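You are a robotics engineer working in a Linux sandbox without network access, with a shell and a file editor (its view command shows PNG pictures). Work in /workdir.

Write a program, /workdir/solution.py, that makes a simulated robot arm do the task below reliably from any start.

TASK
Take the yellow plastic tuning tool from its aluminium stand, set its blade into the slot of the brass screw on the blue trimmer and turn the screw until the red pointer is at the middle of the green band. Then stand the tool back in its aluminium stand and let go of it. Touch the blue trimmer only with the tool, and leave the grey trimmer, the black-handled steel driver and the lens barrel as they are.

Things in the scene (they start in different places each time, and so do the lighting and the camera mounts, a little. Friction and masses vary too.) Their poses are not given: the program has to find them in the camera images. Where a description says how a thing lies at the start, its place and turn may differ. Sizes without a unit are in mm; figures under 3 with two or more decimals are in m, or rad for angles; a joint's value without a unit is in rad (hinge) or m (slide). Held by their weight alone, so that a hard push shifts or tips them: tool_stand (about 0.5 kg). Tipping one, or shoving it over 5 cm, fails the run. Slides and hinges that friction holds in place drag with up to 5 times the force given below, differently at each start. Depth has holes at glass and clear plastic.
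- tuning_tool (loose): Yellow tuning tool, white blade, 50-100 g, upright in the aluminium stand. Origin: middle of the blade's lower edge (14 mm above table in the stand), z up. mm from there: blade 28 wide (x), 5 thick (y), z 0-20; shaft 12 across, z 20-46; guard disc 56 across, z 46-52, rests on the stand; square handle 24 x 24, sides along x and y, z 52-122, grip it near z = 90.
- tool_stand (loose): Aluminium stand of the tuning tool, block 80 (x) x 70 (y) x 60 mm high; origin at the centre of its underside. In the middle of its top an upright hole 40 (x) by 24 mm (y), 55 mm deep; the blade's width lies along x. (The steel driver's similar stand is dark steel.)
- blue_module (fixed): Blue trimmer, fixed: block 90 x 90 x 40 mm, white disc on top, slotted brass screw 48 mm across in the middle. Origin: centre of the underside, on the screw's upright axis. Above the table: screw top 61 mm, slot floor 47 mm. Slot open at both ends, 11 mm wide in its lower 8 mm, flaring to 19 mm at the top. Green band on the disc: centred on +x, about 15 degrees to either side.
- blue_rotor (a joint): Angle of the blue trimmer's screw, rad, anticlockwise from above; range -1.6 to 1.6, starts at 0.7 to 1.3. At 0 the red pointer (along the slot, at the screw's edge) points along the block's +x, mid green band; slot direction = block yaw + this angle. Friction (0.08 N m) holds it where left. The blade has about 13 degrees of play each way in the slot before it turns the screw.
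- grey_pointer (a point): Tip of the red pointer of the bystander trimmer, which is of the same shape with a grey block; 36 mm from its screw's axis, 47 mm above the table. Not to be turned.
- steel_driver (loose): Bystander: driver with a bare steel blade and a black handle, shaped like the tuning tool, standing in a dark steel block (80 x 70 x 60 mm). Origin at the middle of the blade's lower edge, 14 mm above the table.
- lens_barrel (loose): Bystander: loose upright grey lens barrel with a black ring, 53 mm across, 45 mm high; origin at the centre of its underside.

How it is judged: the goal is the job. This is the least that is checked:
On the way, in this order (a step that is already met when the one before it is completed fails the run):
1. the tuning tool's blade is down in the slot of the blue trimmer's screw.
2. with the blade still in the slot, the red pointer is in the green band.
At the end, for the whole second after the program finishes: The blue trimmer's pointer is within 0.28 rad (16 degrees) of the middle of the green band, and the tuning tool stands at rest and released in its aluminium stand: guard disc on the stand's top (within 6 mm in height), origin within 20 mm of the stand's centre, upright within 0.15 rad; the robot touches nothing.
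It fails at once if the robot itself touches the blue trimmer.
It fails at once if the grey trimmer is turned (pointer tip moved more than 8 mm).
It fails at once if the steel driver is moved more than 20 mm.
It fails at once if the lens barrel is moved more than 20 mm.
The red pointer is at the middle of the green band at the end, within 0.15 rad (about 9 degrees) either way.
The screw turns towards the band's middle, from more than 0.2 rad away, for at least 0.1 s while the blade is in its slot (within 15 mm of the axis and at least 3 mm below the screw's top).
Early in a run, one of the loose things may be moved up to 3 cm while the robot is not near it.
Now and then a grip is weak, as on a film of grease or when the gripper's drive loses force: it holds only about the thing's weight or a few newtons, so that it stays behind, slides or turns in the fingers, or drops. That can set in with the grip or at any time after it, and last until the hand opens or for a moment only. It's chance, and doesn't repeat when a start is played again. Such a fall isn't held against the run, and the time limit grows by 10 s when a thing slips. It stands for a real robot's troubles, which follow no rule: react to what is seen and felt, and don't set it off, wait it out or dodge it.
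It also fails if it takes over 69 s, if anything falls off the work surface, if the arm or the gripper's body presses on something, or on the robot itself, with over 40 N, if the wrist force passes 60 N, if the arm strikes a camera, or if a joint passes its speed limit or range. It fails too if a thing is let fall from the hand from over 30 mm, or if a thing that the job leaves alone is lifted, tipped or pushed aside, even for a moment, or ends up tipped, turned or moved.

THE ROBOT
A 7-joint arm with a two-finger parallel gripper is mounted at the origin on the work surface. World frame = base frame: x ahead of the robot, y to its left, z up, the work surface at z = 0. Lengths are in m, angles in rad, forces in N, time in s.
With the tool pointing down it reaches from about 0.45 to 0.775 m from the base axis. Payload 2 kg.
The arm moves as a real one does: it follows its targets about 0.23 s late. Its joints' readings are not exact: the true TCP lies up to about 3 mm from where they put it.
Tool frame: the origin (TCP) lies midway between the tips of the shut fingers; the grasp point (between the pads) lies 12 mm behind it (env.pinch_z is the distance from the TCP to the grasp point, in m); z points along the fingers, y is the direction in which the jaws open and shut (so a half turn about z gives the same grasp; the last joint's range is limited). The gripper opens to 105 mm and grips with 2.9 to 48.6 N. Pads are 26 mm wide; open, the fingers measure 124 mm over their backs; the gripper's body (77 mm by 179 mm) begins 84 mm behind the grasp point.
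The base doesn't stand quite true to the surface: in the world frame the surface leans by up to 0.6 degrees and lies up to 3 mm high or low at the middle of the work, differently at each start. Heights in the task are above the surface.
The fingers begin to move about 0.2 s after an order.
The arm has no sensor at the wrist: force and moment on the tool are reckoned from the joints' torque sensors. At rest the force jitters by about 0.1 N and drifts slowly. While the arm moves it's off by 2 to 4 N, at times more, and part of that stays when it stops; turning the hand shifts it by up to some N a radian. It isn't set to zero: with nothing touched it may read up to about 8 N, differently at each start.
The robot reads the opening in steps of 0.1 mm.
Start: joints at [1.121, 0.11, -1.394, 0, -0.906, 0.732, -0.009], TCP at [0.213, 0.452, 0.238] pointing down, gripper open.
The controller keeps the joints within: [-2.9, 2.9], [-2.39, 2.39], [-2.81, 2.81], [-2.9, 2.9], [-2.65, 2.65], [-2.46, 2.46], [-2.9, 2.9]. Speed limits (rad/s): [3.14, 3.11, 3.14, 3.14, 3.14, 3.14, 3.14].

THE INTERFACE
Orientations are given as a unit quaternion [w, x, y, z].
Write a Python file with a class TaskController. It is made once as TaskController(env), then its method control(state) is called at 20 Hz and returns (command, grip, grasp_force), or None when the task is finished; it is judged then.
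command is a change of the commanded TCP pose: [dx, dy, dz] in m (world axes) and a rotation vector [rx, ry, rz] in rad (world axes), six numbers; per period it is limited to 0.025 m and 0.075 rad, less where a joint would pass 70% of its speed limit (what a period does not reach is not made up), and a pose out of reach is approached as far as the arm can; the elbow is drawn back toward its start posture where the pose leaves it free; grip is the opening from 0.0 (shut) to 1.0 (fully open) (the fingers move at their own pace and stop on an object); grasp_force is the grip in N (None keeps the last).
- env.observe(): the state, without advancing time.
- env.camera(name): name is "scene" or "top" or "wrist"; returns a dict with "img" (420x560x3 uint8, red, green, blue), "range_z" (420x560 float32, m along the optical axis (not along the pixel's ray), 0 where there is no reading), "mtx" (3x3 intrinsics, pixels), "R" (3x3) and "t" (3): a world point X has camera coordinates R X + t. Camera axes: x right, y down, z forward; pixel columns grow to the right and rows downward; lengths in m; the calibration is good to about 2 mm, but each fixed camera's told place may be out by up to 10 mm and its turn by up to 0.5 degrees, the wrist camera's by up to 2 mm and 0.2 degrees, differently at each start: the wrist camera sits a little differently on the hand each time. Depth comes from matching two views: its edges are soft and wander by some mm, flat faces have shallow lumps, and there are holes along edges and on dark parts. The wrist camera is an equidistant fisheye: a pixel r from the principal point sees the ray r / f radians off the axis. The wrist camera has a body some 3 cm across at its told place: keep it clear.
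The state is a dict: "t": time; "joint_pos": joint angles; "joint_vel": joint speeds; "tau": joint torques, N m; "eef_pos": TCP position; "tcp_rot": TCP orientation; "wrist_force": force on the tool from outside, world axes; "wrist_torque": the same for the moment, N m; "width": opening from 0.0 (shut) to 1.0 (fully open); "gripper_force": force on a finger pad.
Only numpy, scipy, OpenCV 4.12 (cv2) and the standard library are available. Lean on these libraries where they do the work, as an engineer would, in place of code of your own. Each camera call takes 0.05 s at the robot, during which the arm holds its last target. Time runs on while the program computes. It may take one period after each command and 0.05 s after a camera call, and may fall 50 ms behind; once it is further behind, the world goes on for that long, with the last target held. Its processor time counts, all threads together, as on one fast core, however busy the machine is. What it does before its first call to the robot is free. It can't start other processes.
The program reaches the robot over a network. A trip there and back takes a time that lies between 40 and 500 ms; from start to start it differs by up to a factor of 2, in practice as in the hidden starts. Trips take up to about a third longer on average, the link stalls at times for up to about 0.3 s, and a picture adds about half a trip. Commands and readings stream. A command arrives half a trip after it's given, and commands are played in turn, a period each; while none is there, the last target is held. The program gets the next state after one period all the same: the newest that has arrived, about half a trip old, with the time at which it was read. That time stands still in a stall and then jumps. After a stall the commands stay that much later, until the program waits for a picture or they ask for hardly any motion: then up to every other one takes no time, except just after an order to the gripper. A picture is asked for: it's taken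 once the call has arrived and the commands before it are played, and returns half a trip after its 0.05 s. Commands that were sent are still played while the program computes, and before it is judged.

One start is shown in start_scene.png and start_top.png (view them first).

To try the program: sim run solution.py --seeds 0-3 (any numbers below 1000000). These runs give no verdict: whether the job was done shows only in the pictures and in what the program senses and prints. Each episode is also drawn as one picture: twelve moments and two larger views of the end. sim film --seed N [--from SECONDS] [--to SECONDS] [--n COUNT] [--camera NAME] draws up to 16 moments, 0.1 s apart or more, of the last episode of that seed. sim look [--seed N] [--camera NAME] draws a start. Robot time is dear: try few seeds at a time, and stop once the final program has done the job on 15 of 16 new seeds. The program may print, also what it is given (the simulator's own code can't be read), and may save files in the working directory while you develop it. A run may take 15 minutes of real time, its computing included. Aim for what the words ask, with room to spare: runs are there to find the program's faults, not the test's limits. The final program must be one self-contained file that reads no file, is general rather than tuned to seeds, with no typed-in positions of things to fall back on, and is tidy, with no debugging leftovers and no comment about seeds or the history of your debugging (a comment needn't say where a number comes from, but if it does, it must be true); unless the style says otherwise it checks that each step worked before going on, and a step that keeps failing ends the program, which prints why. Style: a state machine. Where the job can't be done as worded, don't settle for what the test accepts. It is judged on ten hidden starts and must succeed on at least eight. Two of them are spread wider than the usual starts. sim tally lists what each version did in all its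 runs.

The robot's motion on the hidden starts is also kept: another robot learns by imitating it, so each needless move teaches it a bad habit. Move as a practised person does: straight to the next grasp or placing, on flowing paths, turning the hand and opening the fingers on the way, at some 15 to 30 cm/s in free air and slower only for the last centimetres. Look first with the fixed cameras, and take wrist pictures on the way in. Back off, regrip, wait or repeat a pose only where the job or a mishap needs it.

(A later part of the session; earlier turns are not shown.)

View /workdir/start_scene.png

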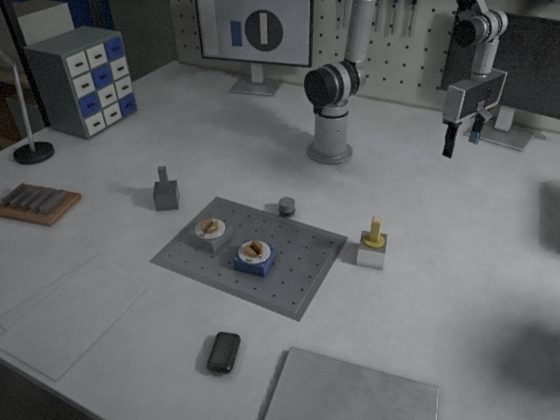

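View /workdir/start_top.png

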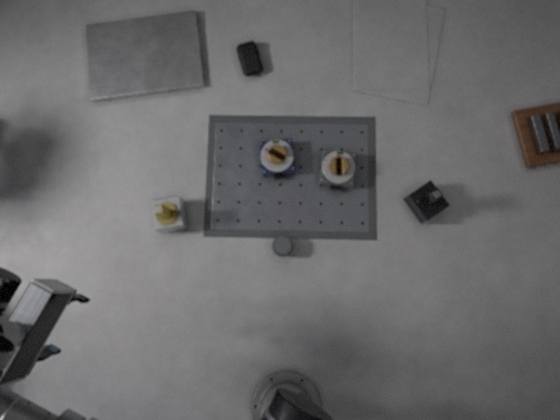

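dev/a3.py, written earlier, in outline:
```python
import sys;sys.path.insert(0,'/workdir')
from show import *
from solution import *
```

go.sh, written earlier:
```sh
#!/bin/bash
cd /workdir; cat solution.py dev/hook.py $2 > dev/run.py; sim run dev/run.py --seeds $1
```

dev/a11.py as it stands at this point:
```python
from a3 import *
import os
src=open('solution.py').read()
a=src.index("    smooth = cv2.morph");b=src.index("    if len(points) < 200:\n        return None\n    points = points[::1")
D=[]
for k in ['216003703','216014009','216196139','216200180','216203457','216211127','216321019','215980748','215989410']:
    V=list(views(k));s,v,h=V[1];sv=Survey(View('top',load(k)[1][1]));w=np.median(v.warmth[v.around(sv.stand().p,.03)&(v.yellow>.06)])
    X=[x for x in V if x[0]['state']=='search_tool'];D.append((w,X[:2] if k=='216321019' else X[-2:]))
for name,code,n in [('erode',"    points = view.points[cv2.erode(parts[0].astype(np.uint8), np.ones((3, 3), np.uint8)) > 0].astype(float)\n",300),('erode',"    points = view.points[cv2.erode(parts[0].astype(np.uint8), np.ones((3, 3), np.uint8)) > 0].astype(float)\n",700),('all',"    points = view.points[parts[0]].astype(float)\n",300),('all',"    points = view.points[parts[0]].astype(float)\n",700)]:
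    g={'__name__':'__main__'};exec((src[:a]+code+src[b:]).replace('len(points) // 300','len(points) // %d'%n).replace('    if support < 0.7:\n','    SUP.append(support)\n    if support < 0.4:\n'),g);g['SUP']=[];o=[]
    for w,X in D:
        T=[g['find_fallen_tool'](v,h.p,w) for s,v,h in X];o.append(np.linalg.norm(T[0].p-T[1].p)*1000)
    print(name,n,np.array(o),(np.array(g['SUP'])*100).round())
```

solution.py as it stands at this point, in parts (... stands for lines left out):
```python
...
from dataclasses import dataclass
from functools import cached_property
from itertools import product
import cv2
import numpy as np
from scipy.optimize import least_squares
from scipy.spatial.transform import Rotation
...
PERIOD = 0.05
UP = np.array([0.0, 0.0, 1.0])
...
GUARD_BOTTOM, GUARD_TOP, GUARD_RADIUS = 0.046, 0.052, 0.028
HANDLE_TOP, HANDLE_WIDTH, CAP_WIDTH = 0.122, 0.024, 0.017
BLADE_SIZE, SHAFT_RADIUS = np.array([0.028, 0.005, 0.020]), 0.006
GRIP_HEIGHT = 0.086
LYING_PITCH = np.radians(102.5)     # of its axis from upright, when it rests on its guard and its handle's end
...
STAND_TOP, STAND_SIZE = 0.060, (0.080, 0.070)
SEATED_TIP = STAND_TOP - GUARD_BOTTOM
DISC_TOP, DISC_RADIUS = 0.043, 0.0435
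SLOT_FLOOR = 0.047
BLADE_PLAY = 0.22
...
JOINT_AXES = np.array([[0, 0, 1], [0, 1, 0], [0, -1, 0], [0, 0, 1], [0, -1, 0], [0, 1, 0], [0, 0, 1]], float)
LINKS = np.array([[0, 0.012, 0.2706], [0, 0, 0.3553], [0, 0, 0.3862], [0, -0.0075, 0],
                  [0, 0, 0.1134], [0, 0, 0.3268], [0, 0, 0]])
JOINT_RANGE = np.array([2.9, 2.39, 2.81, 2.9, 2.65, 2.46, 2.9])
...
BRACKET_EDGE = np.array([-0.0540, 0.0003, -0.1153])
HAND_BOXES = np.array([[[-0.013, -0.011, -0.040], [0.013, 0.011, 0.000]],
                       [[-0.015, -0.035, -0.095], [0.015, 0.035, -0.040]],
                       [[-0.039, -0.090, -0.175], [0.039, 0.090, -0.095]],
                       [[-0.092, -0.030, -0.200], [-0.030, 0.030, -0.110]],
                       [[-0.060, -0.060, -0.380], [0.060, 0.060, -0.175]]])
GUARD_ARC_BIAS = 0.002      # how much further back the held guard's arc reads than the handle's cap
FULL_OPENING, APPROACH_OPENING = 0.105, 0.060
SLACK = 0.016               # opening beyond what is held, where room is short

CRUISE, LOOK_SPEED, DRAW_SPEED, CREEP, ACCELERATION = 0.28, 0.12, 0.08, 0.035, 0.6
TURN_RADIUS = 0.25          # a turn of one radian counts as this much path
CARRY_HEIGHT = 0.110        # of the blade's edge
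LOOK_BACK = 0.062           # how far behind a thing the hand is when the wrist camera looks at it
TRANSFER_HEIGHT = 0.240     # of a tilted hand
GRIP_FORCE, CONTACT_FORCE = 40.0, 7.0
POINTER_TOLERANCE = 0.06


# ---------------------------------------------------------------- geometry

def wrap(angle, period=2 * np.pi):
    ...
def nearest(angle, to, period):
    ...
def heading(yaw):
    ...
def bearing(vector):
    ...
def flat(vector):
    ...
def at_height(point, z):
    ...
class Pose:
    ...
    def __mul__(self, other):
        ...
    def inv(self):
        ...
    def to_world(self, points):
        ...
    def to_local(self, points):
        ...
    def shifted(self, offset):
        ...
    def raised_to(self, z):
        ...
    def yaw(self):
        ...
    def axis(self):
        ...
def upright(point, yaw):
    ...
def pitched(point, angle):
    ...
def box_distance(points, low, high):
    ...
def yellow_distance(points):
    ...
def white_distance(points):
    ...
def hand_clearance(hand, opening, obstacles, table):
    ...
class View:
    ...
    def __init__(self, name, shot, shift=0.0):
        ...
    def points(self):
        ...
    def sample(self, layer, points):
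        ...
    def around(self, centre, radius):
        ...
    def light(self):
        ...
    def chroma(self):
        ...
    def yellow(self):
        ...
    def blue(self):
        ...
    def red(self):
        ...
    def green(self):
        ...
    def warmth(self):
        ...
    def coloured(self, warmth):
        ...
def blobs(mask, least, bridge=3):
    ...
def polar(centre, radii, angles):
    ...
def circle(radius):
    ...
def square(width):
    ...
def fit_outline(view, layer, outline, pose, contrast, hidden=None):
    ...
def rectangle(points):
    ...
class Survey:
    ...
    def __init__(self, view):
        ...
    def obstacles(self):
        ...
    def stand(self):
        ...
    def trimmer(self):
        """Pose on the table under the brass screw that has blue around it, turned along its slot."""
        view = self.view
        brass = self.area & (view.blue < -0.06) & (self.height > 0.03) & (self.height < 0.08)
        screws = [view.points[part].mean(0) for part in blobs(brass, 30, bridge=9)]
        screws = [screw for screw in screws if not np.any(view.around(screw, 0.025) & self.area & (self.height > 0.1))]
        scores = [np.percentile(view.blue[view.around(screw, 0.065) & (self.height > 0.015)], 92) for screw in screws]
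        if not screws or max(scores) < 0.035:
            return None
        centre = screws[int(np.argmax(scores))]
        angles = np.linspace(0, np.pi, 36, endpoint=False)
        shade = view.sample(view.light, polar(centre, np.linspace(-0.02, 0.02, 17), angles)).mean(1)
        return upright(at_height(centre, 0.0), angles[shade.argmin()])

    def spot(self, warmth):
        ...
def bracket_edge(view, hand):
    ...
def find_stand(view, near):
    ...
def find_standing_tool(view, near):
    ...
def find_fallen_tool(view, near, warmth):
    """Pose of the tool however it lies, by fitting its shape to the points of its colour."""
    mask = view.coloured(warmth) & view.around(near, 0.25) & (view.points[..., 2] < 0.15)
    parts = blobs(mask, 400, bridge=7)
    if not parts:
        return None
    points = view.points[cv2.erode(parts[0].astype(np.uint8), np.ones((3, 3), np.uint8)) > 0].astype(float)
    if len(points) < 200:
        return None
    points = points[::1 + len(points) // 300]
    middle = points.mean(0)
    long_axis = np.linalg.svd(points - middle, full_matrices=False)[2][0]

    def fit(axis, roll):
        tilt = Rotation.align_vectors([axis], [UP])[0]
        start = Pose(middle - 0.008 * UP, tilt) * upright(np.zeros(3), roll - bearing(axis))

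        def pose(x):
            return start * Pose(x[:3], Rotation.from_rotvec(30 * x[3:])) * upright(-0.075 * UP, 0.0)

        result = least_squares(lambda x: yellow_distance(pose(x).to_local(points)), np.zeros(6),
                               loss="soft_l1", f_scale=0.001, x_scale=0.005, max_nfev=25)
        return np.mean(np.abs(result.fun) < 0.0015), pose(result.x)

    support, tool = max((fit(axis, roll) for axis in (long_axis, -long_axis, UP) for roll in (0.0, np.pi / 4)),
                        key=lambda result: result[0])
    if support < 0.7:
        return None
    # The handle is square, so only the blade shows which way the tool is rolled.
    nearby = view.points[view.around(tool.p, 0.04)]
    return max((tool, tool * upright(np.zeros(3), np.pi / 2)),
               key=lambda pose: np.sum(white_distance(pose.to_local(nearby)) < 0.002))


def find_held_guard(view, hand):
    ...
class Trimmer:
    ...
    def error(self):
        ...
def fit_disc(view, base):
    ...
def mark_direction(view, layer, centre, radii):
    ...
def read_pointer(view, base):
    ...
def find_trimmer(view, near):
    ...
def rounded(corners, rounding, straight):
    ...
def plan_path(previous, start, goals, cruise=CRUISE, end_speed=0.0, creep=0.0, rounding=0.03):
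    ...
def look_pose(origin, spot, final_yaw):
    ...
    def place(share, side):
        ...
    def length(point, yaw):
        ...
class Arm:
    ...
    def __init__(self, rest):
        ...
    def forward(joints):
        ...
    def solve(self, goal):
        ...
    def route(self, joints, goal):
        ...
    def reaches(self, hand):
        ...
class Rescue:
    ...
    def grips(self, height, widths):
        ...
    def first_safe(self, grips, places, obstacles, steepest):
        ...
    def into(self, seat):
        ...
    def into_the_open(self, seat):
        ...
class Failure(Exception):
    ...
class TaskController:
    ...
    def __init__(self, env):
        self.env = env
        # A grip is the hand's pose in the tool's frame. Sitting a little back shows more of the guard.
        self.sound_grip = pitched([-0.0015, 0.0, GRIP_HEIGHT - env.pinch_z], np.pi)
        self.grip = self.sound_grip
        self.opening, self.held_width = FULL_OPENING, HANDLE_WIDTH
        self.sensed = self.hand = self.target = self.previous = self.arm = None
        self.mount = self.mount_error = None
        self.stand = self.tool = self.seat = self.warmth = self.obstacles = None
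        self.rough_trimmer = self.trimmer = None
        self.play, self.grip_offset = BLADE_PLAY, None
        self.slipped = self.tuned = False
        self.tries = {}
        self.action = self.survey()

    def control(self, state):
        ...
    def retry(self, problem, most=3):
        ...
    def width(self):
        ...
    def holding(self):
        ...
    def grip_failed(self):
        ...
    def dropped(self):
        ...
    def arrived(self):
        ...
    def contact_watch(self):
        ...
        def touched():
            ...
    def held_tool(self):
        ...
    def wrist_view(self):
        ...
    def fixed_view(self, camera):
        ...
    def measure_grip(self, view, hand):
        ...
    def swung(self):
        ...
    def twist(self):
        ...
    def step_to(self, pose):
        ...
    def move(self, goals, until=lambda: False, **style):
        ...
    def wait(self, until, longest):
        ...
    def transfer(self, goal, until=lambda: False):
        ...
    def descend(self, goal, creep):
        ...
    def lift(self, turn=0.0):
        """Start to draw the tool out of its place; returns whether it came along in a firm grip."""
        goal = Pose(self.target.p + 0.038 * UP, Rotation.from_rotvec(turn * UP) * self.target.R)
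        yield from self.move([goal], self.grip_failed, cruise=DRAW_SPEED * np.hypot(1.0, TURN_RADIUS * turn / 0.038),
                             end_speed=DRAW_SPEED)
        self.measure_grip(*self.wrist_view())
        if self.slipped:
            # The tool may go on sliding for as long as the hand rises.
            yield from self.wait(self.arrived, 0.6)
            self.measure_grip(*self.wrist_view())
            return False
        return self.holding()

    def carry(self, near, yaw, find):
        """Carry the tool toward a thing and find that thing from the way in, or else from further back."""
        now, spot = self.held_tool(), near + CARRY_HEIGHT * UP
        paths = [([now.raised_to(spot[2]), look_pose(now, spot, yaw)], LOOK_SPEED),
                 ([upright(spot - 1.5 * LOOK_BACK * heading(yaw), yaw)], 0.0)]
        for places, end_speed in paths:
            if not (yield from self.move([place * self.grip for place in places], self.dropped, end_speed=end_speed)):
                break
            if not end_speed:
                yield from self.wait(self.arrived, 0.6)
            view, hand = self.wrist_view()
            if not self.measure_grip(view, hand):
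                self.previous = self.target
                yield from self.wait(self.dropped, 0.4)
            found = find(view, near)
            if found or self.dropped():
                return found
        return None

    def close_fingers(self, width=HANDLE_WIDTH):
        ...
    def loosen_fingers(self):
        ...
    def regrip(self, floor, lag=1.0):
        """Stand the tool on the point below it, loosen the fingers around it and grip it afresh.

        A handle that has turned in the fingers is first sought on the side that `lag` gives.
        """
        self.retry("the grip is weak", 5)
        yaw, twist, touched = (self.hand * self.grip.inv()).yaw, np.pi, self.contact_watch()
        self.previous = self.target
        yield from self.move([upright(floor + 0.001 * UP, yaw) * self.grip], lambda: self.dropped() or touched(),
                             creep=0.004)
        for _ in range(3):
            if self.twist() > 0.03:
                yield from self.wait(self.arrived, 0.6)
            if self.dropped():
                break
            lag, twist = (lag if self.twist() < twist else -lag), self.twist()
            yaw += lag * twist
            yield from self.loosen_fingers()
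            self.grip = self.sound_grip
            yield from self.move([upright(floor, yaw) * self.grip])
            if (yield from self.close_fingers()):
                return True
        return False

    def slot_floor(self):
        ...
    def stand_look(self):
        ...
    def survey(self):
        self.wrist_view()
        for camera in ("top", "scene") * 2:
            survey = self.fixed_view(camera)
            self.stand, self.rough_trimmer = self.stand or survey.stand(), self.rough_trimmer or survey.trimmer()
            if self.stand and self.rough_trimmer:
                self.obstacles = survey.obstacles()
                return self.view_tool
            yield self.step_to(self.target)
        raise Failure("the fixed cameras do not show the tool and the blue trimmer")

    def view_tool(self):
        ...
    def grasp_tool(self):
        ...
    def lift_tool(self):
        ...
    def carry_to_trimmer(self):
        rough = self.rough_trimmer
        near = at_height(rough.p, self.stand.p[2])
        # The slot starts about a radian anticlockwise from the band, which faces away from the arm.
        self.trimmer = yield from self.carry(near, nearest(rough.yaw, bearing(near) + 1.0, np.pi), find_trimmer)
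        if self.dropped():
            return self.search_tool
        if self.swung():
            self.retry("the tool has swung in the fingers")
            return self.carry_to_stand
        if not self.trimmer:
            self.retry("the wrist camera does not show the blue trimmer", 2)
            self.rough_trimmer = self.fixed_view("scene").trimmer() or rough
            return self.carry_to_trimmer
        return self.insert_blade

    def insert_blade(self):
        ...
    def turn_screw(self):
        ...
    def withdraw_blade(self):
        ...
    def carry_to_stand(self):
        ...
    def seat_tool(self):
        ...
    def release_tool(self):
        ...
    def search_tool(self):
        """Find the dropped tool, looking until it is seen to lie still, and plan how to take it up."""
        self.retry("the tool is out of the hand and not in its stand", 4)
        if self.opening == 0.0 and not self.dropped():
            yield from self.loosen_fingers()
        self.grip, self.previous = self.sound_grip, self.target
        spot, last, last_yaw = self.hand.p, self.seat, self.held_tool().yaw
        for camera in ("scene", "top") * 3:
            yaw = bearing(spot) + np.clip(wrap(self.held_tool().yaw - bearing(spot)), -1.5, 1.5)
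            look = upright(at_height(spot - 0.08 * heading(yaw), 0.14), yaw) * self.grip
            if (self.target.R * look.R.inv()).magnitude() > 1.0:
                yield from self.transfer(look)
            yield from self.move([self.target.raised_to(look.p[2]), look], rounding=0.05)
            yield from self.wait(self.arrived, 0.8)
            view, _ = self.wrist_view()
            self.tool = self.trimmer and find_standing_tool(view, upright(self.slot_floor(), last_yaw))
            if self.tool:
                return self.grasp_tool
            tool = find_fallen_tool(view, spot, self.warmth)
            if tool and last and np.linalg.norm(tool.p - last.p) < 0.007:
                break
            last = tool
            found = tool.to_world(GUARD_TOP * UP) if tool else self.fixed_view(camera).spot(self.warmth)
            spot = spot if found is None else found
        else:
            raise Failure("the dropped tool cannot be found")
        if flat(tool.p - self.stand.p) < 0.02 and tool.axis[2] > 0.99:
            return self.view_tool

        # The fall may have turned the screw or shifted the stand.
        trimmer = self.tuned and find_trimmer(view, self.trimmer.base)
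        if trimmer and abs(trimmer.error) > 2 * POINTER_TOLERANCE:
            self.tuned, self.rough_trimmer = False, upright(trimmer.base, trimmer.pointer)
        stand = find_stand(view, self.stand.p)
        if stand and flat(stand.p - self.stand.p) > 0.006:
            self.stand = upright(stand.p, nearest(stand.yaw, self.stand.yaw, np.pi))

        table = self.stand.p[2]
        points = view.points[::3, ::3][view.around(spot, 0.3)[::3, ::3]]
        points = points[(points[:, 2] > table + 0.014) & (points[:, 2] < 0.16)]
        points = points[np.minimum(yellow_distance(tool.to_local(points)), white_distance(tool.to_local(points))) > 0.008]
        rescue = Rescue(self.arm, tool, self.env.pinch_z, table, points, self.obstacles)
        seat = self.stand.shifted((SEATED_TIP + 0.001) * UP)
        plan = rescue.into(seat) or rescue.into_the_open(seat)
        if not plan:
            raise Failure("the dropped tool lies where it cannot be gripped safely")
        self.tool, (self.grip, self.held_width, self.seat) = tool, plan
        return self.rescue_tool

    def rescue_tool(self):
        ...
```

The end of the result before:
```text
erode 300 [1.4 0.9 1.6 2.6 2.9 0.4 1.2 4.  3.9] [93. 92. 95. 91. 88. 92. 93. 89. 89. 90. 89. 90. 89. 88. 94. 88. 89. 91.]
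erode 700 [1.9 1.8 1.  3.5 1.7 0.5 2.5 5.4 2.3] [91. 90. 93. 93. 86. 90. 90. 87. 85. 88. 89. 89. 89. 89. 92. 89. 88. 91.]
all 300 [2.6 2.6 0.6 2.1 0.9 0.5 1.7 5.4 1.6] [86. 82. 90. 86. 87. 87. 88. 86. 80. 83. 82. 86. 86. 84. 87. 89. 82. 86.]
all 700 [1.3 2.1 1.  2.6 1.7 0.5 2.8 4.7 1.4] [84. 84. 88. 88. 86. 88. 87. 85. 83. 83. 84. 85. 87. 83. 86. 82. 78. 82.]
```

```bash
cd /workdir; python3 - <<'E'
s=open('solution.py').read()
a=s.index("    smooth = cv2.morph");b=s.index("    if len(points) < 200:\n        return None\n    points = points[::1")
s=s[:a]+"    points = view.points[cv2.erode(parts[0].astype(np.uint8), np.ones((3, 3), np.uint8)) > 0].astype(float)\n"+s[b:]
s=s.replace("np.linalg.norm(tool.p - last.p) < 0.005","np.linalg.norm(tool.p - last.p) < 0.007")
open('solution.py','w').write(s)
E
cat > dev/inj_grease.py <<'E'
_c=TaskController.control
def _control(s,st):
    if not hasattr(s,'done'): s.done=set(); s.on=0
    if s.on and st['width']*105>20: st=dict(st,gripper_force=40.0,width=max(23.8,st['width']*105-1.2)/105)
    out=_c(s,st)
    if out is None: return None
    if s.last in WHERE and s.last not in s.done and out[1]==0: s.done.add(s.last); s.on=1; print('INJECT grease',s.last,st['t'])
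    if s.on and out[1]>0: s.on=0
    return (out[0],24.6/105,out[2]) if s.on else out
TaskController.control=_control
E
(echo "WHERE=('lift_tool','turn_screw')"; cat dev/inj_grease.py) > dev/inj_g1.py
sed -i '/^Survey.stand=/d' dev/inj_weak.py
dev/go.sh 16-17 dev/inj_weak.py | grep -v drawn; dev/go.sh 20-21 dev/inj_g1.py
```

```text
seed 16: ran (22.26 s)
  peaks (forces smoothed over 0.04 s; joint_speed as a share of its limit): {'wrist_N': 13.63, 'joint_speed': 0.39}
  printed:
    stand (array([ 6.348e-01,  3.016e-01, -3.000e-04]), -0.249)
    tool (array([0.6332, 0.3032, 0.0143]), -0.17)
    guard [-1.2 -0.1 30.4] 
    guard [-1.6 -0.2 30.2] 
    pointer 1.098 [ 0.4811 -0.0785  0.0027]
    trim (array([ 0.4811, -0.0785,  0.0027]), np.float64(0.046), np.float64(1.098), np.float64(1.052))
    INJECT weak 10.35
    10.4 s: the grip is weak
    guard [-2.7 -0.4 30.4] 
    pointer 0.698 [ 0.4814 -0.0786  0.0027]
    pointer 0.421 [ 0.4812 -0.0782  0.0027]
    pointer 0.053 [ 0.4812 -0.0778  0.0027]
    guard [-2.4  0.1 30.3] 
    guard [-2.6 -0.1 30.3] 
    stand (array([ 0.633 ,  0.302 , -0.0016]), -0.265)
    stand (array([ 6.343e-01,  3.019e-01, -4.000e-04]), -0.247)
    tool (array([0.6328, 0.3032, 0.0144]), -0.244)
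    Done: the pointer is +0.01 rad from the band's middle; the tool is in its stand.
    216477020 0.0 view_tool | 2.4 grasp_tool | 4.2 lift_tool | 4.8 carry_to_trimmer | 7.4 insert_blade | 9.3 turn_screw | 15.0 withdraw_blade | 15.7 carry_to_stand | 17.8 seat_tool | 19.4 release_tool | 20.1 view_tool | 20.8 None
seed 17: ran (23.1 s)
  peaks (forces smoothed over 0.04 s; joint_speed as a share of its limit): {'wrist_N': 6.41, 'joint_speed': 0.4}
  printed:
    stand (array([0.4654, 0.2249, 0.0025]), -0.328)
    tool (array([0.4644, 0.2223, 0.017 ]), -0.389)
    guard [-2.   0.  33.5] 
    4.4 s: the grip is weak
    guard [-1.   0.1 30.3] 
    guard [-1.1  0.4 30.4] 
    pointer 1.216 [0.6014 0.1176 0.003 ]
    trim (array([0.6014, 0.1176, 0.003 ]), np.float64(-0.012), np.float64(1.216), np.float64(1.228))
    INJECT weak 11.3333
    11.4 s: the grip is weak
    guard [-2.4 -0.1 30.9] 
    pointer 0.854 [0.6013 0.1164 0.003 ]
    pointer 0.359 [0.6009 0.1169 0.003 ]
    pointer 0.002 [0.6008 0.1172 0.003 ]
    guard [-1.8 -0.2 31.3] 
    guard [-2.1 -0.3 30.6] 
    stand (array([0.4633, 0.2243, 0.0015]), -0.316)
    stand (array([0.4641, 0.2244, 0.0022]), -0.317)
    tool (array([0.463 , 0.2246, 0.0167]), -0.298)
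    Done: the pointer is +0.01 rad from the band's middle; the tool is in its stand.
    216481760 0.0 view_tool | 2.1 grasp_tool | 4.0 lift_tool | 6.7 carry_to_trimmer | 8.4 insert_blade | 10.3 turn_screw | 16.4 withdraw_blade | 17.1 carry_to_stand | 18.5 seat_tool | 20.2 release_tool | 20.9 view_tool | 21.6 None
2 run
seed 20: ran (24.04 s, 0.1 s of it while the program computed)
  peaks (forces smoothed over 0.04 s; joint_speed as a share of its limit): {'wrist_N': 8.56, 'joint_speed': 0.35}
  printed:
    stand (array([ 0.5442,  0.3763, -0.0025]), -0.168)
    tool (array([0.5406, 0.3765, 0.0122]), -0.154)
    INJECT grease lift_tool 3.925
    guard [-2.5 -0.5 46.2] SLIPPED
    guard [-1.4 -0.9 65.7] SLIPPED
    4.8 s: the grip is weak
    guard [-3.2 -0.1 30.3] 
    guard [-3.5  0.1 30.3] 
    pointer 0.741 [ 0.6287 -0.1833  0.0026]
    trim (array([ 0.6287, -0.1833,  0.0026]), np.float64(-0.023), np.float64(0.741), np.float64(0.764))
    INJECT grease turn_screw 11.7667
    pointer 0.409 [ 0.6283 -0.1838  0.0026]
    pointer -0.02 [ 0.6284 -0.1831  0.0026]
    guard [-4.6  0.2 33.8] SLIPPED
    guard [-4.6  0.1 33.8] SLIPPED
    14.7 s: the grip is weak
    guard [-0.5  0.4 29.6] 
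    guard [-1.   0.2 29.4] 
    stand (array([ 0.542 ,  0.3758, -0.0034]), -0.148)
    stand (array([ 0.5441,  0.3757, -0.0024]), -0.135)
    tool (array([0.5414, 0.3775, 0.0123]), -0.117)
    Done: the pointer is +0.00 rad from the band's middle; the tool is in its stand.
    216502616 0.0 view_tool | 2.1 grasp_tool | 3.9 lift_tool | 7.2 carry_to_trimmer | 10.0 insert_blade | 11.8 turn_screw | 13.7 withdraw_blade | 17.1 carry_to_stand | 19.6 seat_tool | 21.1 release_tool | 21.8 view_tool | 22.6 None
seed 21: ran (21.56 s, 0.13 s of it while the program computed)
  peaks (forces smoothed over 0.04 s; joint_speed as a share of its limit): {'wrist_N': 5.81, 'joint_speed': 0.35}
  printed:
    stand (array([ 4.871e-01,  2.022e-01, -2.000e-04]), 0.414)
    tool (array([0.485 , 0.2054, 0.0146]), 0.409)
    INJECT grease lift_tool 3.7333
    guard [-0.3 -0.4 48.3] SLIPPED
    guard [ 1.1 -0.7 66.5] SLIPPED
    4.6 s: the grip is weak
    guard [ 0.5 -0.2 31.2] 
    guard [ 0.4  0.1 31. ] 
    pointer 0.018 [6.363e-01 4.940e-02 4.000e-04]
    trim (array([6.363e-01, 4.940e-02, 4.000e-04]), np.float64(-0.801), np.float64(0.018), np.float64(0.818))
    INJECT grease turn_screw 9.55
    pointer -0.391 [6.347e-01 4.960e-02 4.000e-04]
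    pointer -0.786 [6.349e-01 5.010e-02 4.000e-04]
    guard [ 4.7 -0.8 51.6] SLIPPED
    guard [ 3.5 -1.5 71.1] SLIPPED
    12.8 s: the grip is weak
    guard [ 2.6 -0.2 31.8] 
    guard [ 1.8 -0.5 31.4] 
    stand (array([ 0.4839,  0.2022, -0.0017]), 0.408)
    stand (array([ 0.4859,  0.2021, -0.0008]), 0.417)
    tool (array([0.4843, 0.2027, 0.0142]), 0.419)
    Done: the pointer is +0.01 rad from the band's middle; the tool is in its stand.
    216501835 0.0 view_tool | 1.9 grasp_tool | 3.7 lift_tool | 6.8 carry_to_trimmer | 8.0 insert_blade | 9.6 turn_screw | 11.8 withdraw_blade | 15.2 carry_to_stand | 17.0 seat_tool | 18.6 release_tool | 19.3 view_tool | 20.0 None
seed 20 drawn, picture: /workdir/pics/film_39_20.png
seed 21 drawn, picture: /workdir/pics/film_39_21.png
2 run
```

```bash
cd /workdir; cat > dev/a12.py <<'E'
from a3 import *
import os
seen=set()
for k in [os.path.basename(f)[2:-4] for f in sorted(glob.glob('dev/data/r_*.pkl'))]:
    log,pics,err=load(k);sv=Survey(View('top',pics[1]));a,b=sv.stand(),sv.trimmer();v=sv.view
    F=[l[0]['wrist_force'][2] for l in log];N=[l[5] for l in log]
    m=max([F[i]-np.median(F[max(0,i-13):i+1]) for i in range(len(F)) if N[i] in('grasp_tool','insert_blade','seat_tool') and 'search_tool' not in N]+[0])
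    key=tuple((b.p[:2]*100).round())
    tr=[find_trimmer(x[1],b.p) for x in views(k) if x[0]['state']=='carry_to_trimmer'];tr=[t for t in tr if t]
    if key in seen or not tr: continue
    seen.add(key);tr=tr[0]
    g=[v.sample(v.green,polar(b.p+(v.points[v.around(b.p,.02)][:,2].mean()-.012)*UP,np.linspace(.033,.041,4),b.yaw+h-np.linspace(.6,1.4,9))).mean() for h in(0,np.pi)]
    o=sv.obstacles();tall=o[(o[:,2]>.09)&(flat(o-a.p)>.05)];P=np.array([l[1] for l in log if l[5].startswith('carry')])
    c=np.median(tall,0) if len(tall) else None
    print(k,'force margin %.1f'%m,'rough err %.2f'%wrap(b.yaw-tr.pointer),np.array(g)*1000,'tall',len(tall),c is not None and (c*1000,'spread %.0f to trimmer %.0f to path %.0f'%(flat(tall-c).max()*1000,flat(c-b.p)*1000,min(flat(P-t).min() for t in tall)*1000)),'pos err',(b.p-tr.base)[:2]*1000)
E
python3 dev/a12.py
```

```text
215123509 force margin 1.3 rough err 0.00 [19.5 -6.9] tall 48 (array([ 490.4, -294.4,  122.4]), 'spread 881 to trimmer 405 to path 245') pos err [ 6.8 -1.3]
215124810 force margin 1.9 rough err -0.05 [ 5.  -4.3] tall 59 (array([471.6, 303.6, 118. ]), 'spread 438 to trimmer 408 to path 440') pos err [-3.6 16.8]
215128366 force margin 1.1 rough err -0.00 [ 9.8 -4.3] tall 40 (array([521.8, 327.5, 122.8]), 'spread 303 to trimmer 286 to path 273') pos err [11.8  1.8]
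215302265 force margin 1.4 rough err 0.05 [  3.6 -16.1] tall 68 (array([536.7, 326.6, 118.4]), 'spread 433 to trimmer 467 to path 509') pos err [13.1  5.3]
215313323 force margin 2.1 rough err 0.02 [  7.5 -15.7] tall 59 (array([ 463.8, -289. ,  119.7]), 'spread 851 to trimmer 385 to path 267') pos err [ 2.1 -3.2]
215783533 force margin 2.2 rough err -0.00 [ 8.  -9.6] tall 44 (array([ 506.3, -277.6,  119.3]), 'spread 951 to trimmer 179 to path 156') pos err [-1.5  1.5]
215783688 force margin 1.8 rough err -0.07 [11.  -8.6] tall 57 (array([ 472.6, -254. ,  125. ]), 'spread 918 to trimmer 149 to path 70') pos err [ 2.9 -4.3]
215785245 force margin 1.6 rough err -0.09 [11.3 -6.1] tall 44 (array([516. , 298.3, 118.5]), 'spread 372 to trimmer 128 to path 119') pos err [-0.9  0.1]
215787089 force margin 1.6 rough err -0.01 [19.5 -0.8] tall 56 (array([532.4, 368.7, 121.2]), 'spread 419 to trimmer 345 to path 335') pos err [-1.   0.7]
215980748 force margin 0.0 rough err -0.01 [20. -2.] tall 58 (array([ 492.4, -267.8,  124.2]), 'spread 945 to trimmer 129 to path 141') pos err [2.2 0.6]
216003703 force margin 0.0 rough err 0.06 [  5.8 -13.8] tall 56 (array([559.5, 308.8, 119.7]), 'spread 412 to trimmer 191 to path 183') pos err [3.7 1.5]
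216196139 force margin 0.0 rough err 0.06 [11.1 -4.8] tall 51 (array([ 504.9, -265.7,  121.6]), 'spread 964 to trimmer 282 to path 260') pos err [9.5 6.9]
216200180 force margin 0.0 rough err 0.08 [ 9.3 -4.4] tall 50 (array([ 529.1, -273.9,  117.6]), 'spread 960 to trimmer 278 to path 230') pos err [-2.6 11.6]
216203457 force margin 0.0 rough err 0.08 [ 8.1 -9.3] tall 61 (array([ 462. , -319.9,  124.4]), 'spread 942 to trimmer 237 to path 220') pos err [1.8 7.1]
216211127 force margin 0.0 rough err -3.12 [-11.5   6.9] tall 38 (array([526.1, 309.3, 118.7]), 'spread 336 to trimmer 299 to path 286') pos err [-7.1  0.5]
216270262 force margin 0.0 rough err 0.01 [12.8 -4.7] tall 62 (array([ 495.6, -229. ,  122.6]), 'spread 909 to trimmer 370 to path 344') pos err [-7.5 10.8]
216275883 force margin 0.9 rough err -0.16 [ 5.3 -6.7] tall 41 (array([520.7, 283.8, 121.7]), 'spread 399 to trimmer 175 to path 171') pos err [4.8 5.4]
216295997 force margin 1.4 rough err 0.06 [  8.  -16.7] tall 48 (array([432.4, 265.2, 121. ]), 'spread 449 to trimmer 323 to path 313') pos err [7.  5.1]
216321019 force margin 0.0 rough err 0.10 [26.7  3.1] tall 52 (array([556. , 343.7, 120.5]), 'spread 457 to trimmer 452 to path 448') pos err [12.7  9.3]
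216501835 force margin 1.2 rough err -0.02 [  9.4 -10.8] tall 47 (array([ 458.1, -225.2,  119.7]), 'spread 881 to trimmer 340 to path 316') pos err [8.2 9.4]
216502616 force margin 1.9 rough err 0.04 [ -0.2 -19.8] tall 45 (array([ 436.1, -312.5,  124.4]), 'spread 928 to trimmer 230 to path 161') pos err [ 2.2 -6.8]
```

```bash
cd /workdir; python3 - <<'E'
s=open('solution.py').read()
def rep(a,b):
    global s
    assert a in s,a
    s=s.replace(a,b)
def between(a,b,new):
    global s
    i=s.index(a);j=s.index(b,i) if b else len(s)
    s=s[:i]+new+s[j:]
rep('"""Pose on the table under the brass screw that has blue around it, turned along its slot."""','"""Pose on the table under the brass screw that has blue around it, turned along its pointer."""')
rep('''        return upright(at_height(centre, 0.0), angles[shade.argmin()])
''','''
        def band_beside(pointer):
            """The pointer starts about a radian anticlockwise from the green band."""
            arc = polar(centre - 0.012 * UP, np.linspace(0.033, 0.041, 4), pointer - np.linspace(0.6, 1.4, 9))
            return view.sample(view.green, arc).mean()

        slot = angles[shade.argmin()]
        return upright(at_height(centre, 0.0), max(slot, slot - np.pi, key=band_beside))
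''')
between("        rough = self.rough_trimmer\n","        if self.dropped():",'''        rough = self.rough_trimmer
        yaw = bearing(rough.p) + np.clip(wrap(rough.yaw - bearing(rough.p)), -1.2, 2.0)
        self.trimmer = yield from self.carry(at_height(rough.p, self.stand.p[2]), yaw, find_trimmer)
''')
between("        now, spot = self.held_tool(), near + CARRY_HEIGHT * UP","            if not end_speed:",'''        for first in (True, False):
            now = self.held_tool()
            look = look_pose(now, near, yaw) if first else upright(near - 1.5 * LOOK_BACK * heading(yaw), yaw)
            track = np.linspace([now.p, look.p], [look.p, near], 30).reshape(-1, 3)
            crowded = np.any(flat(track[:, None] - self.tall_things) < 0.06)
            height = near[2] + (HIGH_CARRY if crowded else CARRY_HEIGHT)
            goals = [pose.raised_to(height) * self.grip for pose in (now, look)]
            if not (yield from self.move(goals, self.dropped, end_speed=LOOK_SPEED if first else 0.0)):
                break
''')
rep("            if not end_speed:\n","            if not first:\n")
rep("CARRY_HEIGHT = 0.110        # of the blade's edge\n","CARRY_HEIGHT = 0.110        # of the blade's edge\nHIGH_CARRY = 0.165          # the same where the path passes something tall\n")
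rep('''                self.obstacles = survey.obstacles()
''','''                self.obstacles = survey.obstacles()
                self.tall_things = self.obstacles[(self.obstacles[:, 2] > 0.09)
                                                  & (flat(self.obstacles - self.stand.p) > 0.06)]
''')
rep("self.stand = self.tool = self.seat = self.warmth = self.obstacles = None","self.stand = self.tool = self.seat = self.warmth = None\n        self.obstacles = self.tall_things = None")
rep('''        goal = Pose(self.target.p + 0.038 * UP, Rotation.from_rotvec(turn * UP) * self.target.R)
        yield from self.move([goal], self.grip_failed, cruise=DRAW_SPEED * np.hypot(1.0, TURN_RADIUS * turn / 0.038),
                             end_speed=DRAW_SPEED)
''','''        goal = Pose(self.target.p + TEST_LIFT * UP, Rotation.from_rotvec(turn * UP) * self.target.R)
        speed = DRAW_SPEED * np.hypot(1.0, TURN_RADIUS * turn / TEST_LIFT)
        yield from self.move([goal], self.grip_failed, cruise=speed, end_speed=speed)
''')
rep("LOOK_BACK = 0.062 ","TEST_LIFT = 0.034           # the fingers are still on the handle after this, even if the tool stays behind\nLOOK_BACK = 0.062 ")
open('solution.py','w').write(s)
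E
sed -n '/^class Failure/,$p' solution.py; awk 'length>120{print FILENAME": "FNR}' solution.py; wc -l solution.py
```

```text
class Failure(Exception):
    """A step keeps failing."""


class TaskController:
    """A state machine. Each state is a generator that yields commands and returns the next state.

    survey > view_tool > grasp_tool > lift_tool > carry_to_trimmer > insert_blade > turn_screw
    > withdraw_blade > carry_to_stand > seat_tool > release_tool > view_tool > (end)

    A weak grip is renewed where the tool can stand (the stand or the slot). A dropped tool is
    brought back to the stand by search_tool > rescue_tool > seat_tool, and the job goes on from there.
    """

    def __init__(self, env):
        self.env = env
        # A grip is the hand's pose in the tool's frame. Sitting a little back shows more of the guard.
        self.sound_grip = pitched([-0.0015, 0.0, GRIP_HEIGHT - env.pinch_z], np.pi)
        self.grip = self.sound_grip
        self.opening, self.held_width = FULL_OPENING, HANDLE_WIDTH
        self.sensed = self.hand = self.target = self.previous = self.arm = None
        self.mount = self.mount_error = None
        self.stand = self.tool = self.seat = self.warmth = None
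        self.obstacles = self.tall_things = None
        self.rough_trimmer = self.trimmer = None
        self.play, self.grip_offset = BLADE_PLAY, None
        self.slipped = self.tuned = False
        self.tries = {}
        self.action = self.survey()

    def control(self, state):
        self.sensed = state
        self.hand = Pose(np.array(state["eef_pos"]), Rotation.from_quat(state["tcp_rot"], scalar_first=True))
        if self.target is None:
            self.target = self.previous = self.hand
            self.arm = Arm(state["joint_pos"])
        while self.action is not None:
            try:
                return next(self.action), self.opening / FULL_OPENING, GRIP_FORCE
            except StopIteration as finished:
                self.action = finished.value and finished.value()
            except Failure as failure:
                print(f"Giving up: {failure}.")
                self.action = None
        return None

    def retry(self, problem, most=3):
        self.tries[problem] = self.tries.get(problem, 0) + 1
        if self.tries[problem] > most:
            raise Failure(problem)
        print(f"{self.sensed['t']:.1f} s: {problem}")

    # ------------------------------------------------------------ sensing

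    def width(self):
        return self.sensed["width"] * FULL_OPENING

    def holding(self):
        return abs(self.width() - self.held_width) < 0.003 and self.sensed["gripper_force"] > GRIP_FORCE / 2

    def grip_failed(self):
        return not self.holding()

    def dropped(self):
        return self.opening == 0.0 and self.width() < 0.6 * self.held_width

    def arrived(self):
        return (np.linalg.norm(self.hand.p - self.target.p) < 0.003
                and (self.hand.R * self.target.R.inv()).magnitude() < 0.02)

    def contact_watch(self):
        """A test, to be asked each period, that turns true once something pushes the hand up."""
        forces = []

        def touched():
            forces.append(self.sensed["wrist_force"][2])
            return forces[-1] - np.median(forces[-14:]) > CONTACT_FORCE

        return touched

    def held_tool(self):
        return self.target * self.grip.inv()

    def wrist_view(self):
        """A wrist picture, corrected for the camera's mounting error, and the hand's pose when it was taken."""
        shot = self.env.camera("wrist")
        camera = Pose(-shot["R"].T @ shot["t"], Rotation.from_matrix(shot["R"].T))
        if self.mount is None:
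            self.mount = self.hand.inv() * camera
            self.mount_error = np.clip(BRACKET_EDGE - bracket_edge(View("wrist", shot), self.hand), -0.003, 0.003)
        hand = camera * self.mount.inv()
        return View("wrist", shot, hand.R.apply(self.mount_error)), hand

    def fixed_view(self, camera):
        return Survey(View(camera, self.env.camera(camera)))

    def measure_grip(self, view, hand):
        """Read the grip from a wrist picture, noting whether the tool has slid or swung; returns whether it shows."""
        guard = find_held_guard(view, hand)
        if guard is None:
            self.slipped = True
            return False
        # An offset in a fresh grip is a shift along the pads; what comes later is a swing about them.
        if self.grip_offset is None:
            self.grip_offset = np.clip(guard[0], -0.008, 0.005)
        swing = np.arctan2(guard[0] - self.grip_offset, guard[2] + self.env.pinch_z)
        # The arc that shows is at the guard's near edge, which the swing raises or lowers.
        centre = [guard[0], 0.0, guard[2] - 0.75 * GUARD_RADIUS * np.sin(swing)]
        self.grip = (pitched(centre, np.pi + swing) * upright(-GUARD_BOTTOM * UP, 0.0)).inv()
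        self.slipped = self.swung() or abs(self.grip.p[2] - self.sound_grip.p[2]) > 0.006
        return True

    def swung(self):
        return self.grip.axis[2] > -np.cos(0.08)

    def twist(self):
        """How far the square handle is turned between the fingers, from their opening."""
        return np.arcsin(np.clip(self.width() / HANDLE_WIDTH, 1.0, np.sqrt(2)) / np.sqrt(2)) - np.pi / 4

    # ------------------------------------------------------------ moving

    def step_to(self, pose):
        self.previous, self.target = self.target, pose
        return np.r_[pose.p - self.previous.p, (pose.R * self.previous.R.inv()).as_rotvec()]

    def move(self, goals, until=lambda: False, **style):
        """Follow a path; returns False if `until` came true on the way."""
        for pose in plan_path(self.previous, self.target, goals, **style):
            if until():
                return False
            yield self.step_to(pose)
        return True

    def wait(self, until, longest):
        for _ in range(round(longest / PERIOD)):
            if until():
                return True
            yield self.step_to(self.target)
        return False

    def transfer(self, goal, until=lambda: False):
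        """Rise, swing the hand round to a very different pose high over the goal, and come to rest there."""
        high = self.target.raised_to(max(self.target.p[2], TRANSFER_HEIGHT))
        joints = self.arm.solve(high)
        route = self.arm.route(self.sensed["joint_pos"] if joints is None else joints, goal.raised_to(TRANSFER_HEIGHT))
        if not (yield from self.move([high, *route], until, rounding=0.06)):
            return False
        if not (yield from self.wait(self.arrived, 1.2)):
            # The controller drops motion that would be too fast for a joint; start afresh from where the arm is.
            self.target = self.previous = self.hand
            yield from self.move(route[-1:])
        return True

    def descend(self, goal, creep):
        """Go over the goal and straight down to it; returns how far above it the hand was stopped."""
        touched = self.contact_watch()
        above = goal.raised_to(max(self.target.p[2] - 0.005, goal.p[2] + creep + 0.005))
        if (yield from self.move([above, goal], lambda: touched() or self.dropped(), creep=creep)):
            yield from self.wait(lambda: touched() or self.hand.p[2] < goal.p[2] + 0.004, 0.8)
            if not touched():
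                return 0.0
        stop = max(self.hand.p[2], goal.p[2])
        while self.target.p[2] < stop + 0.001:
            yield self.step_to(self.target.raised_to(min(stop + 0.0015, self.target.p[2] + 0.015)))
        self.previous = self.target
        return stop - goal.p[2]

    def lift(self, turn=0.0):
        """Start to draw the tool out of its place; returns whether it came along in a firm grip."""
        goal = Pose(self.target.p + TEST_LIFT * UP, Rotation.from_rotvec(turn * UP) * self.target.R)
        speed = DRAW_SPEED * np.hypot(1.0, TURN_RADIUS * turn / TEST_LIFT)
        yield from self.move([goal], self.grip_failed, cruise=speed, end_speed=speed)
        self.measure_grip(*self.wrist_view())
        if self.slipped:
            # The tool may go on sliding for as long as the hand rises.
            yield from self.wait(self.arrived, 0.6)
            self.measure_grip(*self.wrist_view())
            return False
        return self.holding()

    def carry(self, near, yaw, find):
        """Carry the tool toward a thing and find that thing from the way in, or else from further back."""
        for first in (True, False):
            now = self.held_tool()
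            look = look_pose(now, near, yaw) if first else upright(near - 1.5 * LOOK_BACK * heading(yaw), yaw)
            track = np.linspace([now.p, look.p], [look.p, near], 30).reshape(-1, 3)
            crowded = np.any(flat(track[:, None] - self.tall_things) < 0.06)
            height = near[2] + (HIGH_CARRY if crowded else CARRY_HEIGHT)
            goals = [pose.raised_to(height) * self.grip for pose in (now, look)]
            if not (yield from self.move(goals, self.dropped, end_speed=LOOK_SPEED if first else 0.0)):
                break
            if not first:
                yield from self.wait(self.arrived, 0.6)
            view, hand = self.wrist_view()
            if not self.measure_grip(view, hand):
                self.previous = self.target
                yield from self.wait(self.dropped, 0.4)
            found = find(view, near)
            if found or self.dropped():
                return found
        return None

    def close_fingers(self, width=HANDLE_WIDTH):
        self.opening, self.held_width, self.grip_offset, self.slipped = 0.0, width, None, False
        return (yield from self.wait(self.holding, 1.2))

    def loosen_fingers(self):
        self.opening = max(self.width(), self.held_width) + SLACK
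        yield from self.wait(lambda: self.width() > self.opening - 0.003, 1.0)

    def regrip(self, floor, lag=1.0):
        """Stand the tool on the point below it, loosen the fingers around it and grip it afresh.

        A handle that has turned in the fingers is first sought on the side that `lag` gives.
        """
        self.retry("the grip is weak", 5)
        yaw, twist, touched = (self.hand * self.grip.inv()).yaw, np.pi, self.contact_watch()
        self.previous = self.target
        yield from self.move([upright(floor + 0.001 * UP, yaw) * self.grip], lambda: self.dropped() or touched(),
                             creep=0.004)
        for _ in range(3):
            if self.twist() > 0.03:
                yield from self.wait(self.arrived, 0.6)
            if self.dropped():
                break
            lag, twist = (lag if self.twist() < twist else -lag), self.twist()
            yaw += lag * twist
            yield from self.loosen_fingers()
            self.grip = self.sound_grip
            yield from self.move([upright(floor, yaw) * self.grip])
            if (yield from self.close_fingers()):
                return True
        return False

    def slot_floor(self):
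        return self.trimmer.base + SLOT_FLOOR * UP

    def stand_look(self):
        """The hand's pose for a picture of the tool in its stand."""
        origin = upright((self.target * self.sound_grip.inv()).p, self.stand.yaw)
        spot = self.stand.p + CARRY_HEIGHT * UP
        return (look_pose(origin, spot, self.stand.yaw) if flat(origin.p - spot) > 0.1
                else upright(spot - LOOK_BACK * heading(self.stand.yaw), self.stand.yaw)) * self.sound_grip

    # ------------------------------------------------------------ states

    def survey(self):
        self.wrist_view()
        for camera in ("top", "scene") * 2:
            survey = self.fixed_view(camera)
            self.stand, self.rough_trimmer = self.stand or survey.stand(), self.rough_trimmer or survey.trimmer()
            if self.stand and self.rough_trimmer:
                self.obstacles = survey.obstacles()
                self.tall_things = self.obstacles[(self.obstacles[:, 2] > 0.09)
                                                  & (flat(self.obstacles - self.stand.p) > 0.06)]
                return self.view_tool
            yield self.step_to(self.target)
        raise Failure("the fixed cameras do not show the tool and the blue trimmer")

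    def view_tool(self):
        """Look at the tool in its stand: on the way to grasp it, or on leaving it at the end."""
        goals = [self.stand_look()]
        middle = (self.target.p + goals[0].p) / 2
        if flat(middle) < 0.42 and flat(goals[0].p - middle) > 0.15:
            halfway = Rotation.concatenate([self.target.R, goals[0].R]).mean()
            goals.insert(0, Pose(at_height(middle * 0.46 / flat(middle), middle[2]), halfway))
        self.opening = APPROACH_OPENING
        yield from self.move(goals, end_speed=0.0 if self.tuned else LOOK_SPEED, rounding=0.3)
        if self.tuned:
            yield from self.wait(lambda: np.linalg.norm(self.hand.p - self.target.p) < 0.02, 0.5)
        view, _ = self.wrist_view()
        stand = find_stand(view, self.stand.p)
        tool = stand and find_standing_tool(view, stand.shifted(SEATED_TIP * UP))
        if not tool:
            self.retry("the wrist camera does not show the tool upright in its stand", 4)
            handle = view.around(self.stand.p, 0.12) & (view.yellow > 0.06) & (np.abs(view.points[..., 2] - 0.11) < 0.03)
            if handle.sum() < 100 and self.warmth is not None:
                return self.search_tool
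            if handle.sum() >= 100:
                self.stand = upright(at_height(np.median(view.points[handle], axis=0), self.stand.p[2]), self.stand.yaw)
            else:
                self.stand = self.fixed_view("scene").stand() or self.stand
            yield from self.move([self.stand_look()])
            yield from self.wait(self.arrived, 0.6)
            return self.view_tool
        if self.tuned:
            print(f"Done: the pointer is {self.trimmer.error:+.2f} rad from the band's middle; the tool is in its stand.")
            return None
        self.tool = upright(tool.p, nearest(tool.yaw, bearing(tool.p) / 2, np.pi))
        self.stand = upright(stand.p, nearest(stand.yaw, self.tool.yaw, np.pi))
        self.warmth = np.median(view.warmth[view.around(tool.p, GUARD_RADIUS) & (view.yellow > 0.06)])
        return self.grasp_tool

    def grasp_tool(self):
        self.opening, self.grip = APPROACH_OPENING, self.sound_grip
        goal = self.tool * self.grip
        if not (yield from self.move([goal.shifted(0.08 * UP), goal], self.contact_watch(), rounding=0.025, creep=0.004)):
            self.previous = self.target
        elif (yield from self.close_fingers()):
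            return self.lift_tool if flat(self.tool.p - self.stand.p) < 0.03 else self.turn_screw
        self.retry("the fingers did not get hold of the handle", 4)
        return self.release_tool

    def lift_tool(self):
        if (yield from self.lift()):
            return self.carry_to_trimmer
        return self.lift_tool if (yield from self.regrip(self.tool.p)) else self.release_tool

    def carry_to_trimmer(self):
        rough = self.rough_trimmer
        yaw = bearing(rough.p) + np.clip(wrap(rough.yaw - bearing(rough.p)), -1.2, 2.0)
        self.trimmer = yield from self.carry(at_height(rough.p, self.stand.p[2]), yaw, find_trimmer)
        if self.dropped():
            return self.search_tool
        if self.swung():
            self.retry("the tool has swung in the fingers")
            return self.carry_to_stand
        if not self.trimmer:
            self.retry("the wrist camera does not show the blue trimmer", 2)
            self.rough_trimmer = self.fixed_view("scene").trimmer() or rough
            return self.carry_to_trimmer
        return self.insert_blade

    def insert_blade(self):
        # With the hand's own axis on the screw's, the turn needs the last joint only.
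        self.grip = Pose(self.grip.p * UP, self.sound_grip.R)
        self.play = BLADE_PLAY
        place = upright(self.slot_floor() + 0.0015 * UP, self.trimmer.pointer)
        short = yield from self.descend(place * self.grip, creep=0.016)
        if self.dropped():
            return self.search_tool
        if short > 0.002:
            # Either the tool hangs lower in the fingers than it did, or the blade has missed the slot.
            self.measure_grip(*self.wrist_view())
            if (self.hand * self.grip.inv()).p[2] > place.p[2] + 0.005:
                self.retry("the blade did not go into the slot")
                return self.carry_to_trimmer
        if self.slipped and not (yield from self.regrip(self.slot_floor())):
            return self.search_tool
        return self.turn_screw

    def turn_screw(self):
        """A long turn is checked just before its end, which gives the blade's real play for the rest."""
        sense = -np.sign(self.trimmer.error)
        turn = wrap(self.trimmer.band + sense * self.play - self.held_tool().yaw)
        early = 0.2 if abs(turn) > 0.5 else 0.0
        goal = Pose(self.target.p, Rotation.from_rotvec((turn - sense * early) * UP) * self.target.R)
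        yield from self.move([goal], self.grip_failed, end_speed=0.4 * early)
        if not early:
            yield from self.wait(lambda: self.grip_failed() or abs(wrap(self.hand.yaw - goal.yaw)) < 0.025, 0.8)
        firm = self.holding()
        if not firm and not (yield from self.regrip(self.slot_floor(), lag=-sense)):
            return self.search_tool

        view, hand = self.wrist_view()
        if self.grip_offset is None:
            self.measure_grip(view, hand)
        base, support = fit_disc(view, self.trimmer.base)
        pointer = read_pointer(view, base if support > 0.15 else self.trimmer.base)
        if pointer is None:
            self.retry("the wrist camera does not show the pointer")
            return self.withdraw_blade
        self.trimmer.pointer = pointer
        lead = abs(wrap((hand * self.grip.inv()).yaw - pointer))
        if lead > 0.6:
            self.retry("the screw does not follow the blade", 2)
            return self.withdraw_blade
        if not early and abs(self.trimmer.error) < POINTER_TOLERANCE:
            self.tuned = True
            return self.withdraw_blade
        if firm:
            self.play = lead
        if firm and not early:
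            self.retry("the pointer is not yet at the middle of the band", 6)
        return self.turn_screw

    def withdraw_blade(self):
        slack = np.clip(wrap(self.trimmer.pointer - self.held_tool().yaw), -BLADE_PLAY, BLADE_PLAY)
        if (yield from self.lift(turn=0.6 * slack)):
            return self.carry_to_stand
        return self.withdraw_blade if (yield from self.regrip(self.slot_floor())) else self.search_tool

    def carry_to_stand(self):
        stand = yield from self.carry(self.stand.p, self.stand.yaw, find_stand)
        if self.dropped():
            return self.search_tool
        if not stand:
            self.retry("the wrist camera does not show the stand", 2)
            return self.carry_to_stand
        self.stand = upright(stand.p, nearest(stand.yaw, self.stand.yaw, np.pi))
        self.seat = self.stand.shifted((SEATED_TIP + 0.0005) * UP)
        return self.seat_tool

    def seat_tool(self):
        """Lower the tool into the stand; with a doubtful grip, slowly and feeling for the hole."""
        for x, y in ((0, 0), (0, 7), (0, -7), (7, 0), (-7, 0), (7, 7), (-7, -7), (7, -7), (-7, 7)):
            place = self.seat * upright([x / 1000, y / 1000, 0.0], 0.0)
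            short = yield from self.descend(place * self.grip, creep=0.052 if self.slipped else 0.008)
            if self.dropped():
                return self.release_tool
            if short > 0.006 and not self.slipped:
                self.measure_grip(*self.wrist_view())
                short, self.slipped = (self.hand * self.grip.inv()).p[2] - place.p[2], True
            if short < 0.008:
                return self.release_tool
            self.retry("the blade did not go into the stand", 9)
            yield from self.move([(place * self.grip).shifted(0.058 * UP)])
        raise Failure("the tool does not go into its stand")

    def release_tool(self):
        self.opening = APPROACH_OPENING
        yield from self.wait(lambda: self.width() > HANDLE_WIDTH + 0.004, 1.2)
        self.grip = self.sound_grip
        if self.target.axis[2] > -0.97:
            yield from self.move([self.target.shifted(-0.04 * self.target.axis)], end_speed=LOOK_SPEED)
            yield from self.transfer(self.stand_look())
        elif self.target.p[2] < self.stand.p[2] + 0.13:
            yield from self.move([self.target.shifted(0.02 * UP)], end_speed=LOOK_SPEED)
        return self.view_tool

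    def search_tool(self):
        """Find the dropped tool, looking until it is seen to lie still, and plan how to take it up."""
        self.retry("the tool is out of the hand and not in its stand", 4)
        if self.opening == 0.0 and not self.dropped():
            yield from self.loosen_fingers()
        self.grip, self.previous = self.sound_grip, self.target
        spot, last, last_yaw = self.hand.p, self.seat, self.held_tool().yaw
        for camera in ("scene", "top") * 3:
            yaw = bearing(spot) + np.clip(wrap(self.held_tool().yaw - bearing(spot)), -1.5, 1.5)
            look = upright(at_height(spot - 0.08 * heading(yaw), 0.14), yaw) * self.grip
            if (self.target.R * look.R.inv()).magnitude() > 1.0:
                yield from self.transfer(look)
            yield from self.move([self.target.raised_to(look.p[2]), look], rounding=0.05)
            yield from self.wait(self.arrived, 0.8)
            view, _ = self.wrist_view()
            self.tool = self.trimmer and find_standing_tool(view, upright(self.slot_floor(), last_yaw))
            if self.tool:
                return self.grasp_tool
            tool = find_fallen_tool(view, spot, self.warmth)
            if tool and last and np.linalg.norm(tool.p - last.p) < 0.007:
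                break
            last = tool
            found = tool.to_world(GUARD_TOP * UP) if tool else self.fixed_view(camera).spot(self.warmth)
            spot = spot if found is None else found
        else:
            raise Failure("the dropped tool cannot be found")
        if flat(tool.p - self.stand.p) < 0.02 and tool.axis[2] > 0.99:
            return self.view_tool

        # The fall may have turned the screw or shifted the stand.
        trimmer = self.tuned and find_trimmer(view, self.trimmer.base)
        if trimmer and abs(trimmer.error) > 2 * POINTER_TOLERANCE:
            self.tuned, self.rough_trimmer = False, upright(trimmer.base, trimmer.pointer)
        stand = find_stand(view, self.stand.p)
        if stand and flat(stand.p - self.stand.p) > 0.006:
            self.stand = upright(stand.p, nearest(stand.yaw, self.stand.yaw, np.pi))

        table = self.stand.p[2]
        points = view.points[::3, ::3][view.around(spot, 0.3)[::3, ::3]]
        points = points[(points[:, 2] > table + 0.014) & (points[:, 2] < 0.16)]
        points = points[np.minimum(yellow_distance(tool.to_local(points)), white_distance(tool.to_local(points))) > 0.008]
        rescue = Rescue(self.arm, tool, self.env.pinch_z, table, points, self.obstacles)
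        seat = self.stand.shifted((SEATED_TIP + 0.001) * UP)
        plan = rescue.into(seat) or rescue.into_the_open(seat)
        if not plan:
            raise Failure("the dropped tool lies where it cannot be gripped safely")
        self.tool, (self.grip, self.held_width, self.seat) = tool, plan
        return self.rescue_tool

    def rescue_tool(self):
        pickup, setdown = self.tool * self.grip, self.seat * self.grip
        self.opening = self.held_width + SLACK
        yield from self.transfer(pickup)
        if (yield from self.descend(pickup, creep=0.02)) > 0.004 or not (yield from self.close_fingers(self.held_width)):
            return self.search_tool
        if not (yield from self.transfer(setdown, self.dropped)):
            return self.search_tool
        if self.seat.axis[2] > 0.9:
            self.slipped = True
            return self.seat_tool
        yield from self.descend(setdown, creep=0.02)
        yield from self.loosen_fingers()
        return self.search_tool
solution.py: 933
solution.py: 944
solution.py: 954
solution.py: 1118
solution.py: 1131
1140 solution.py
```

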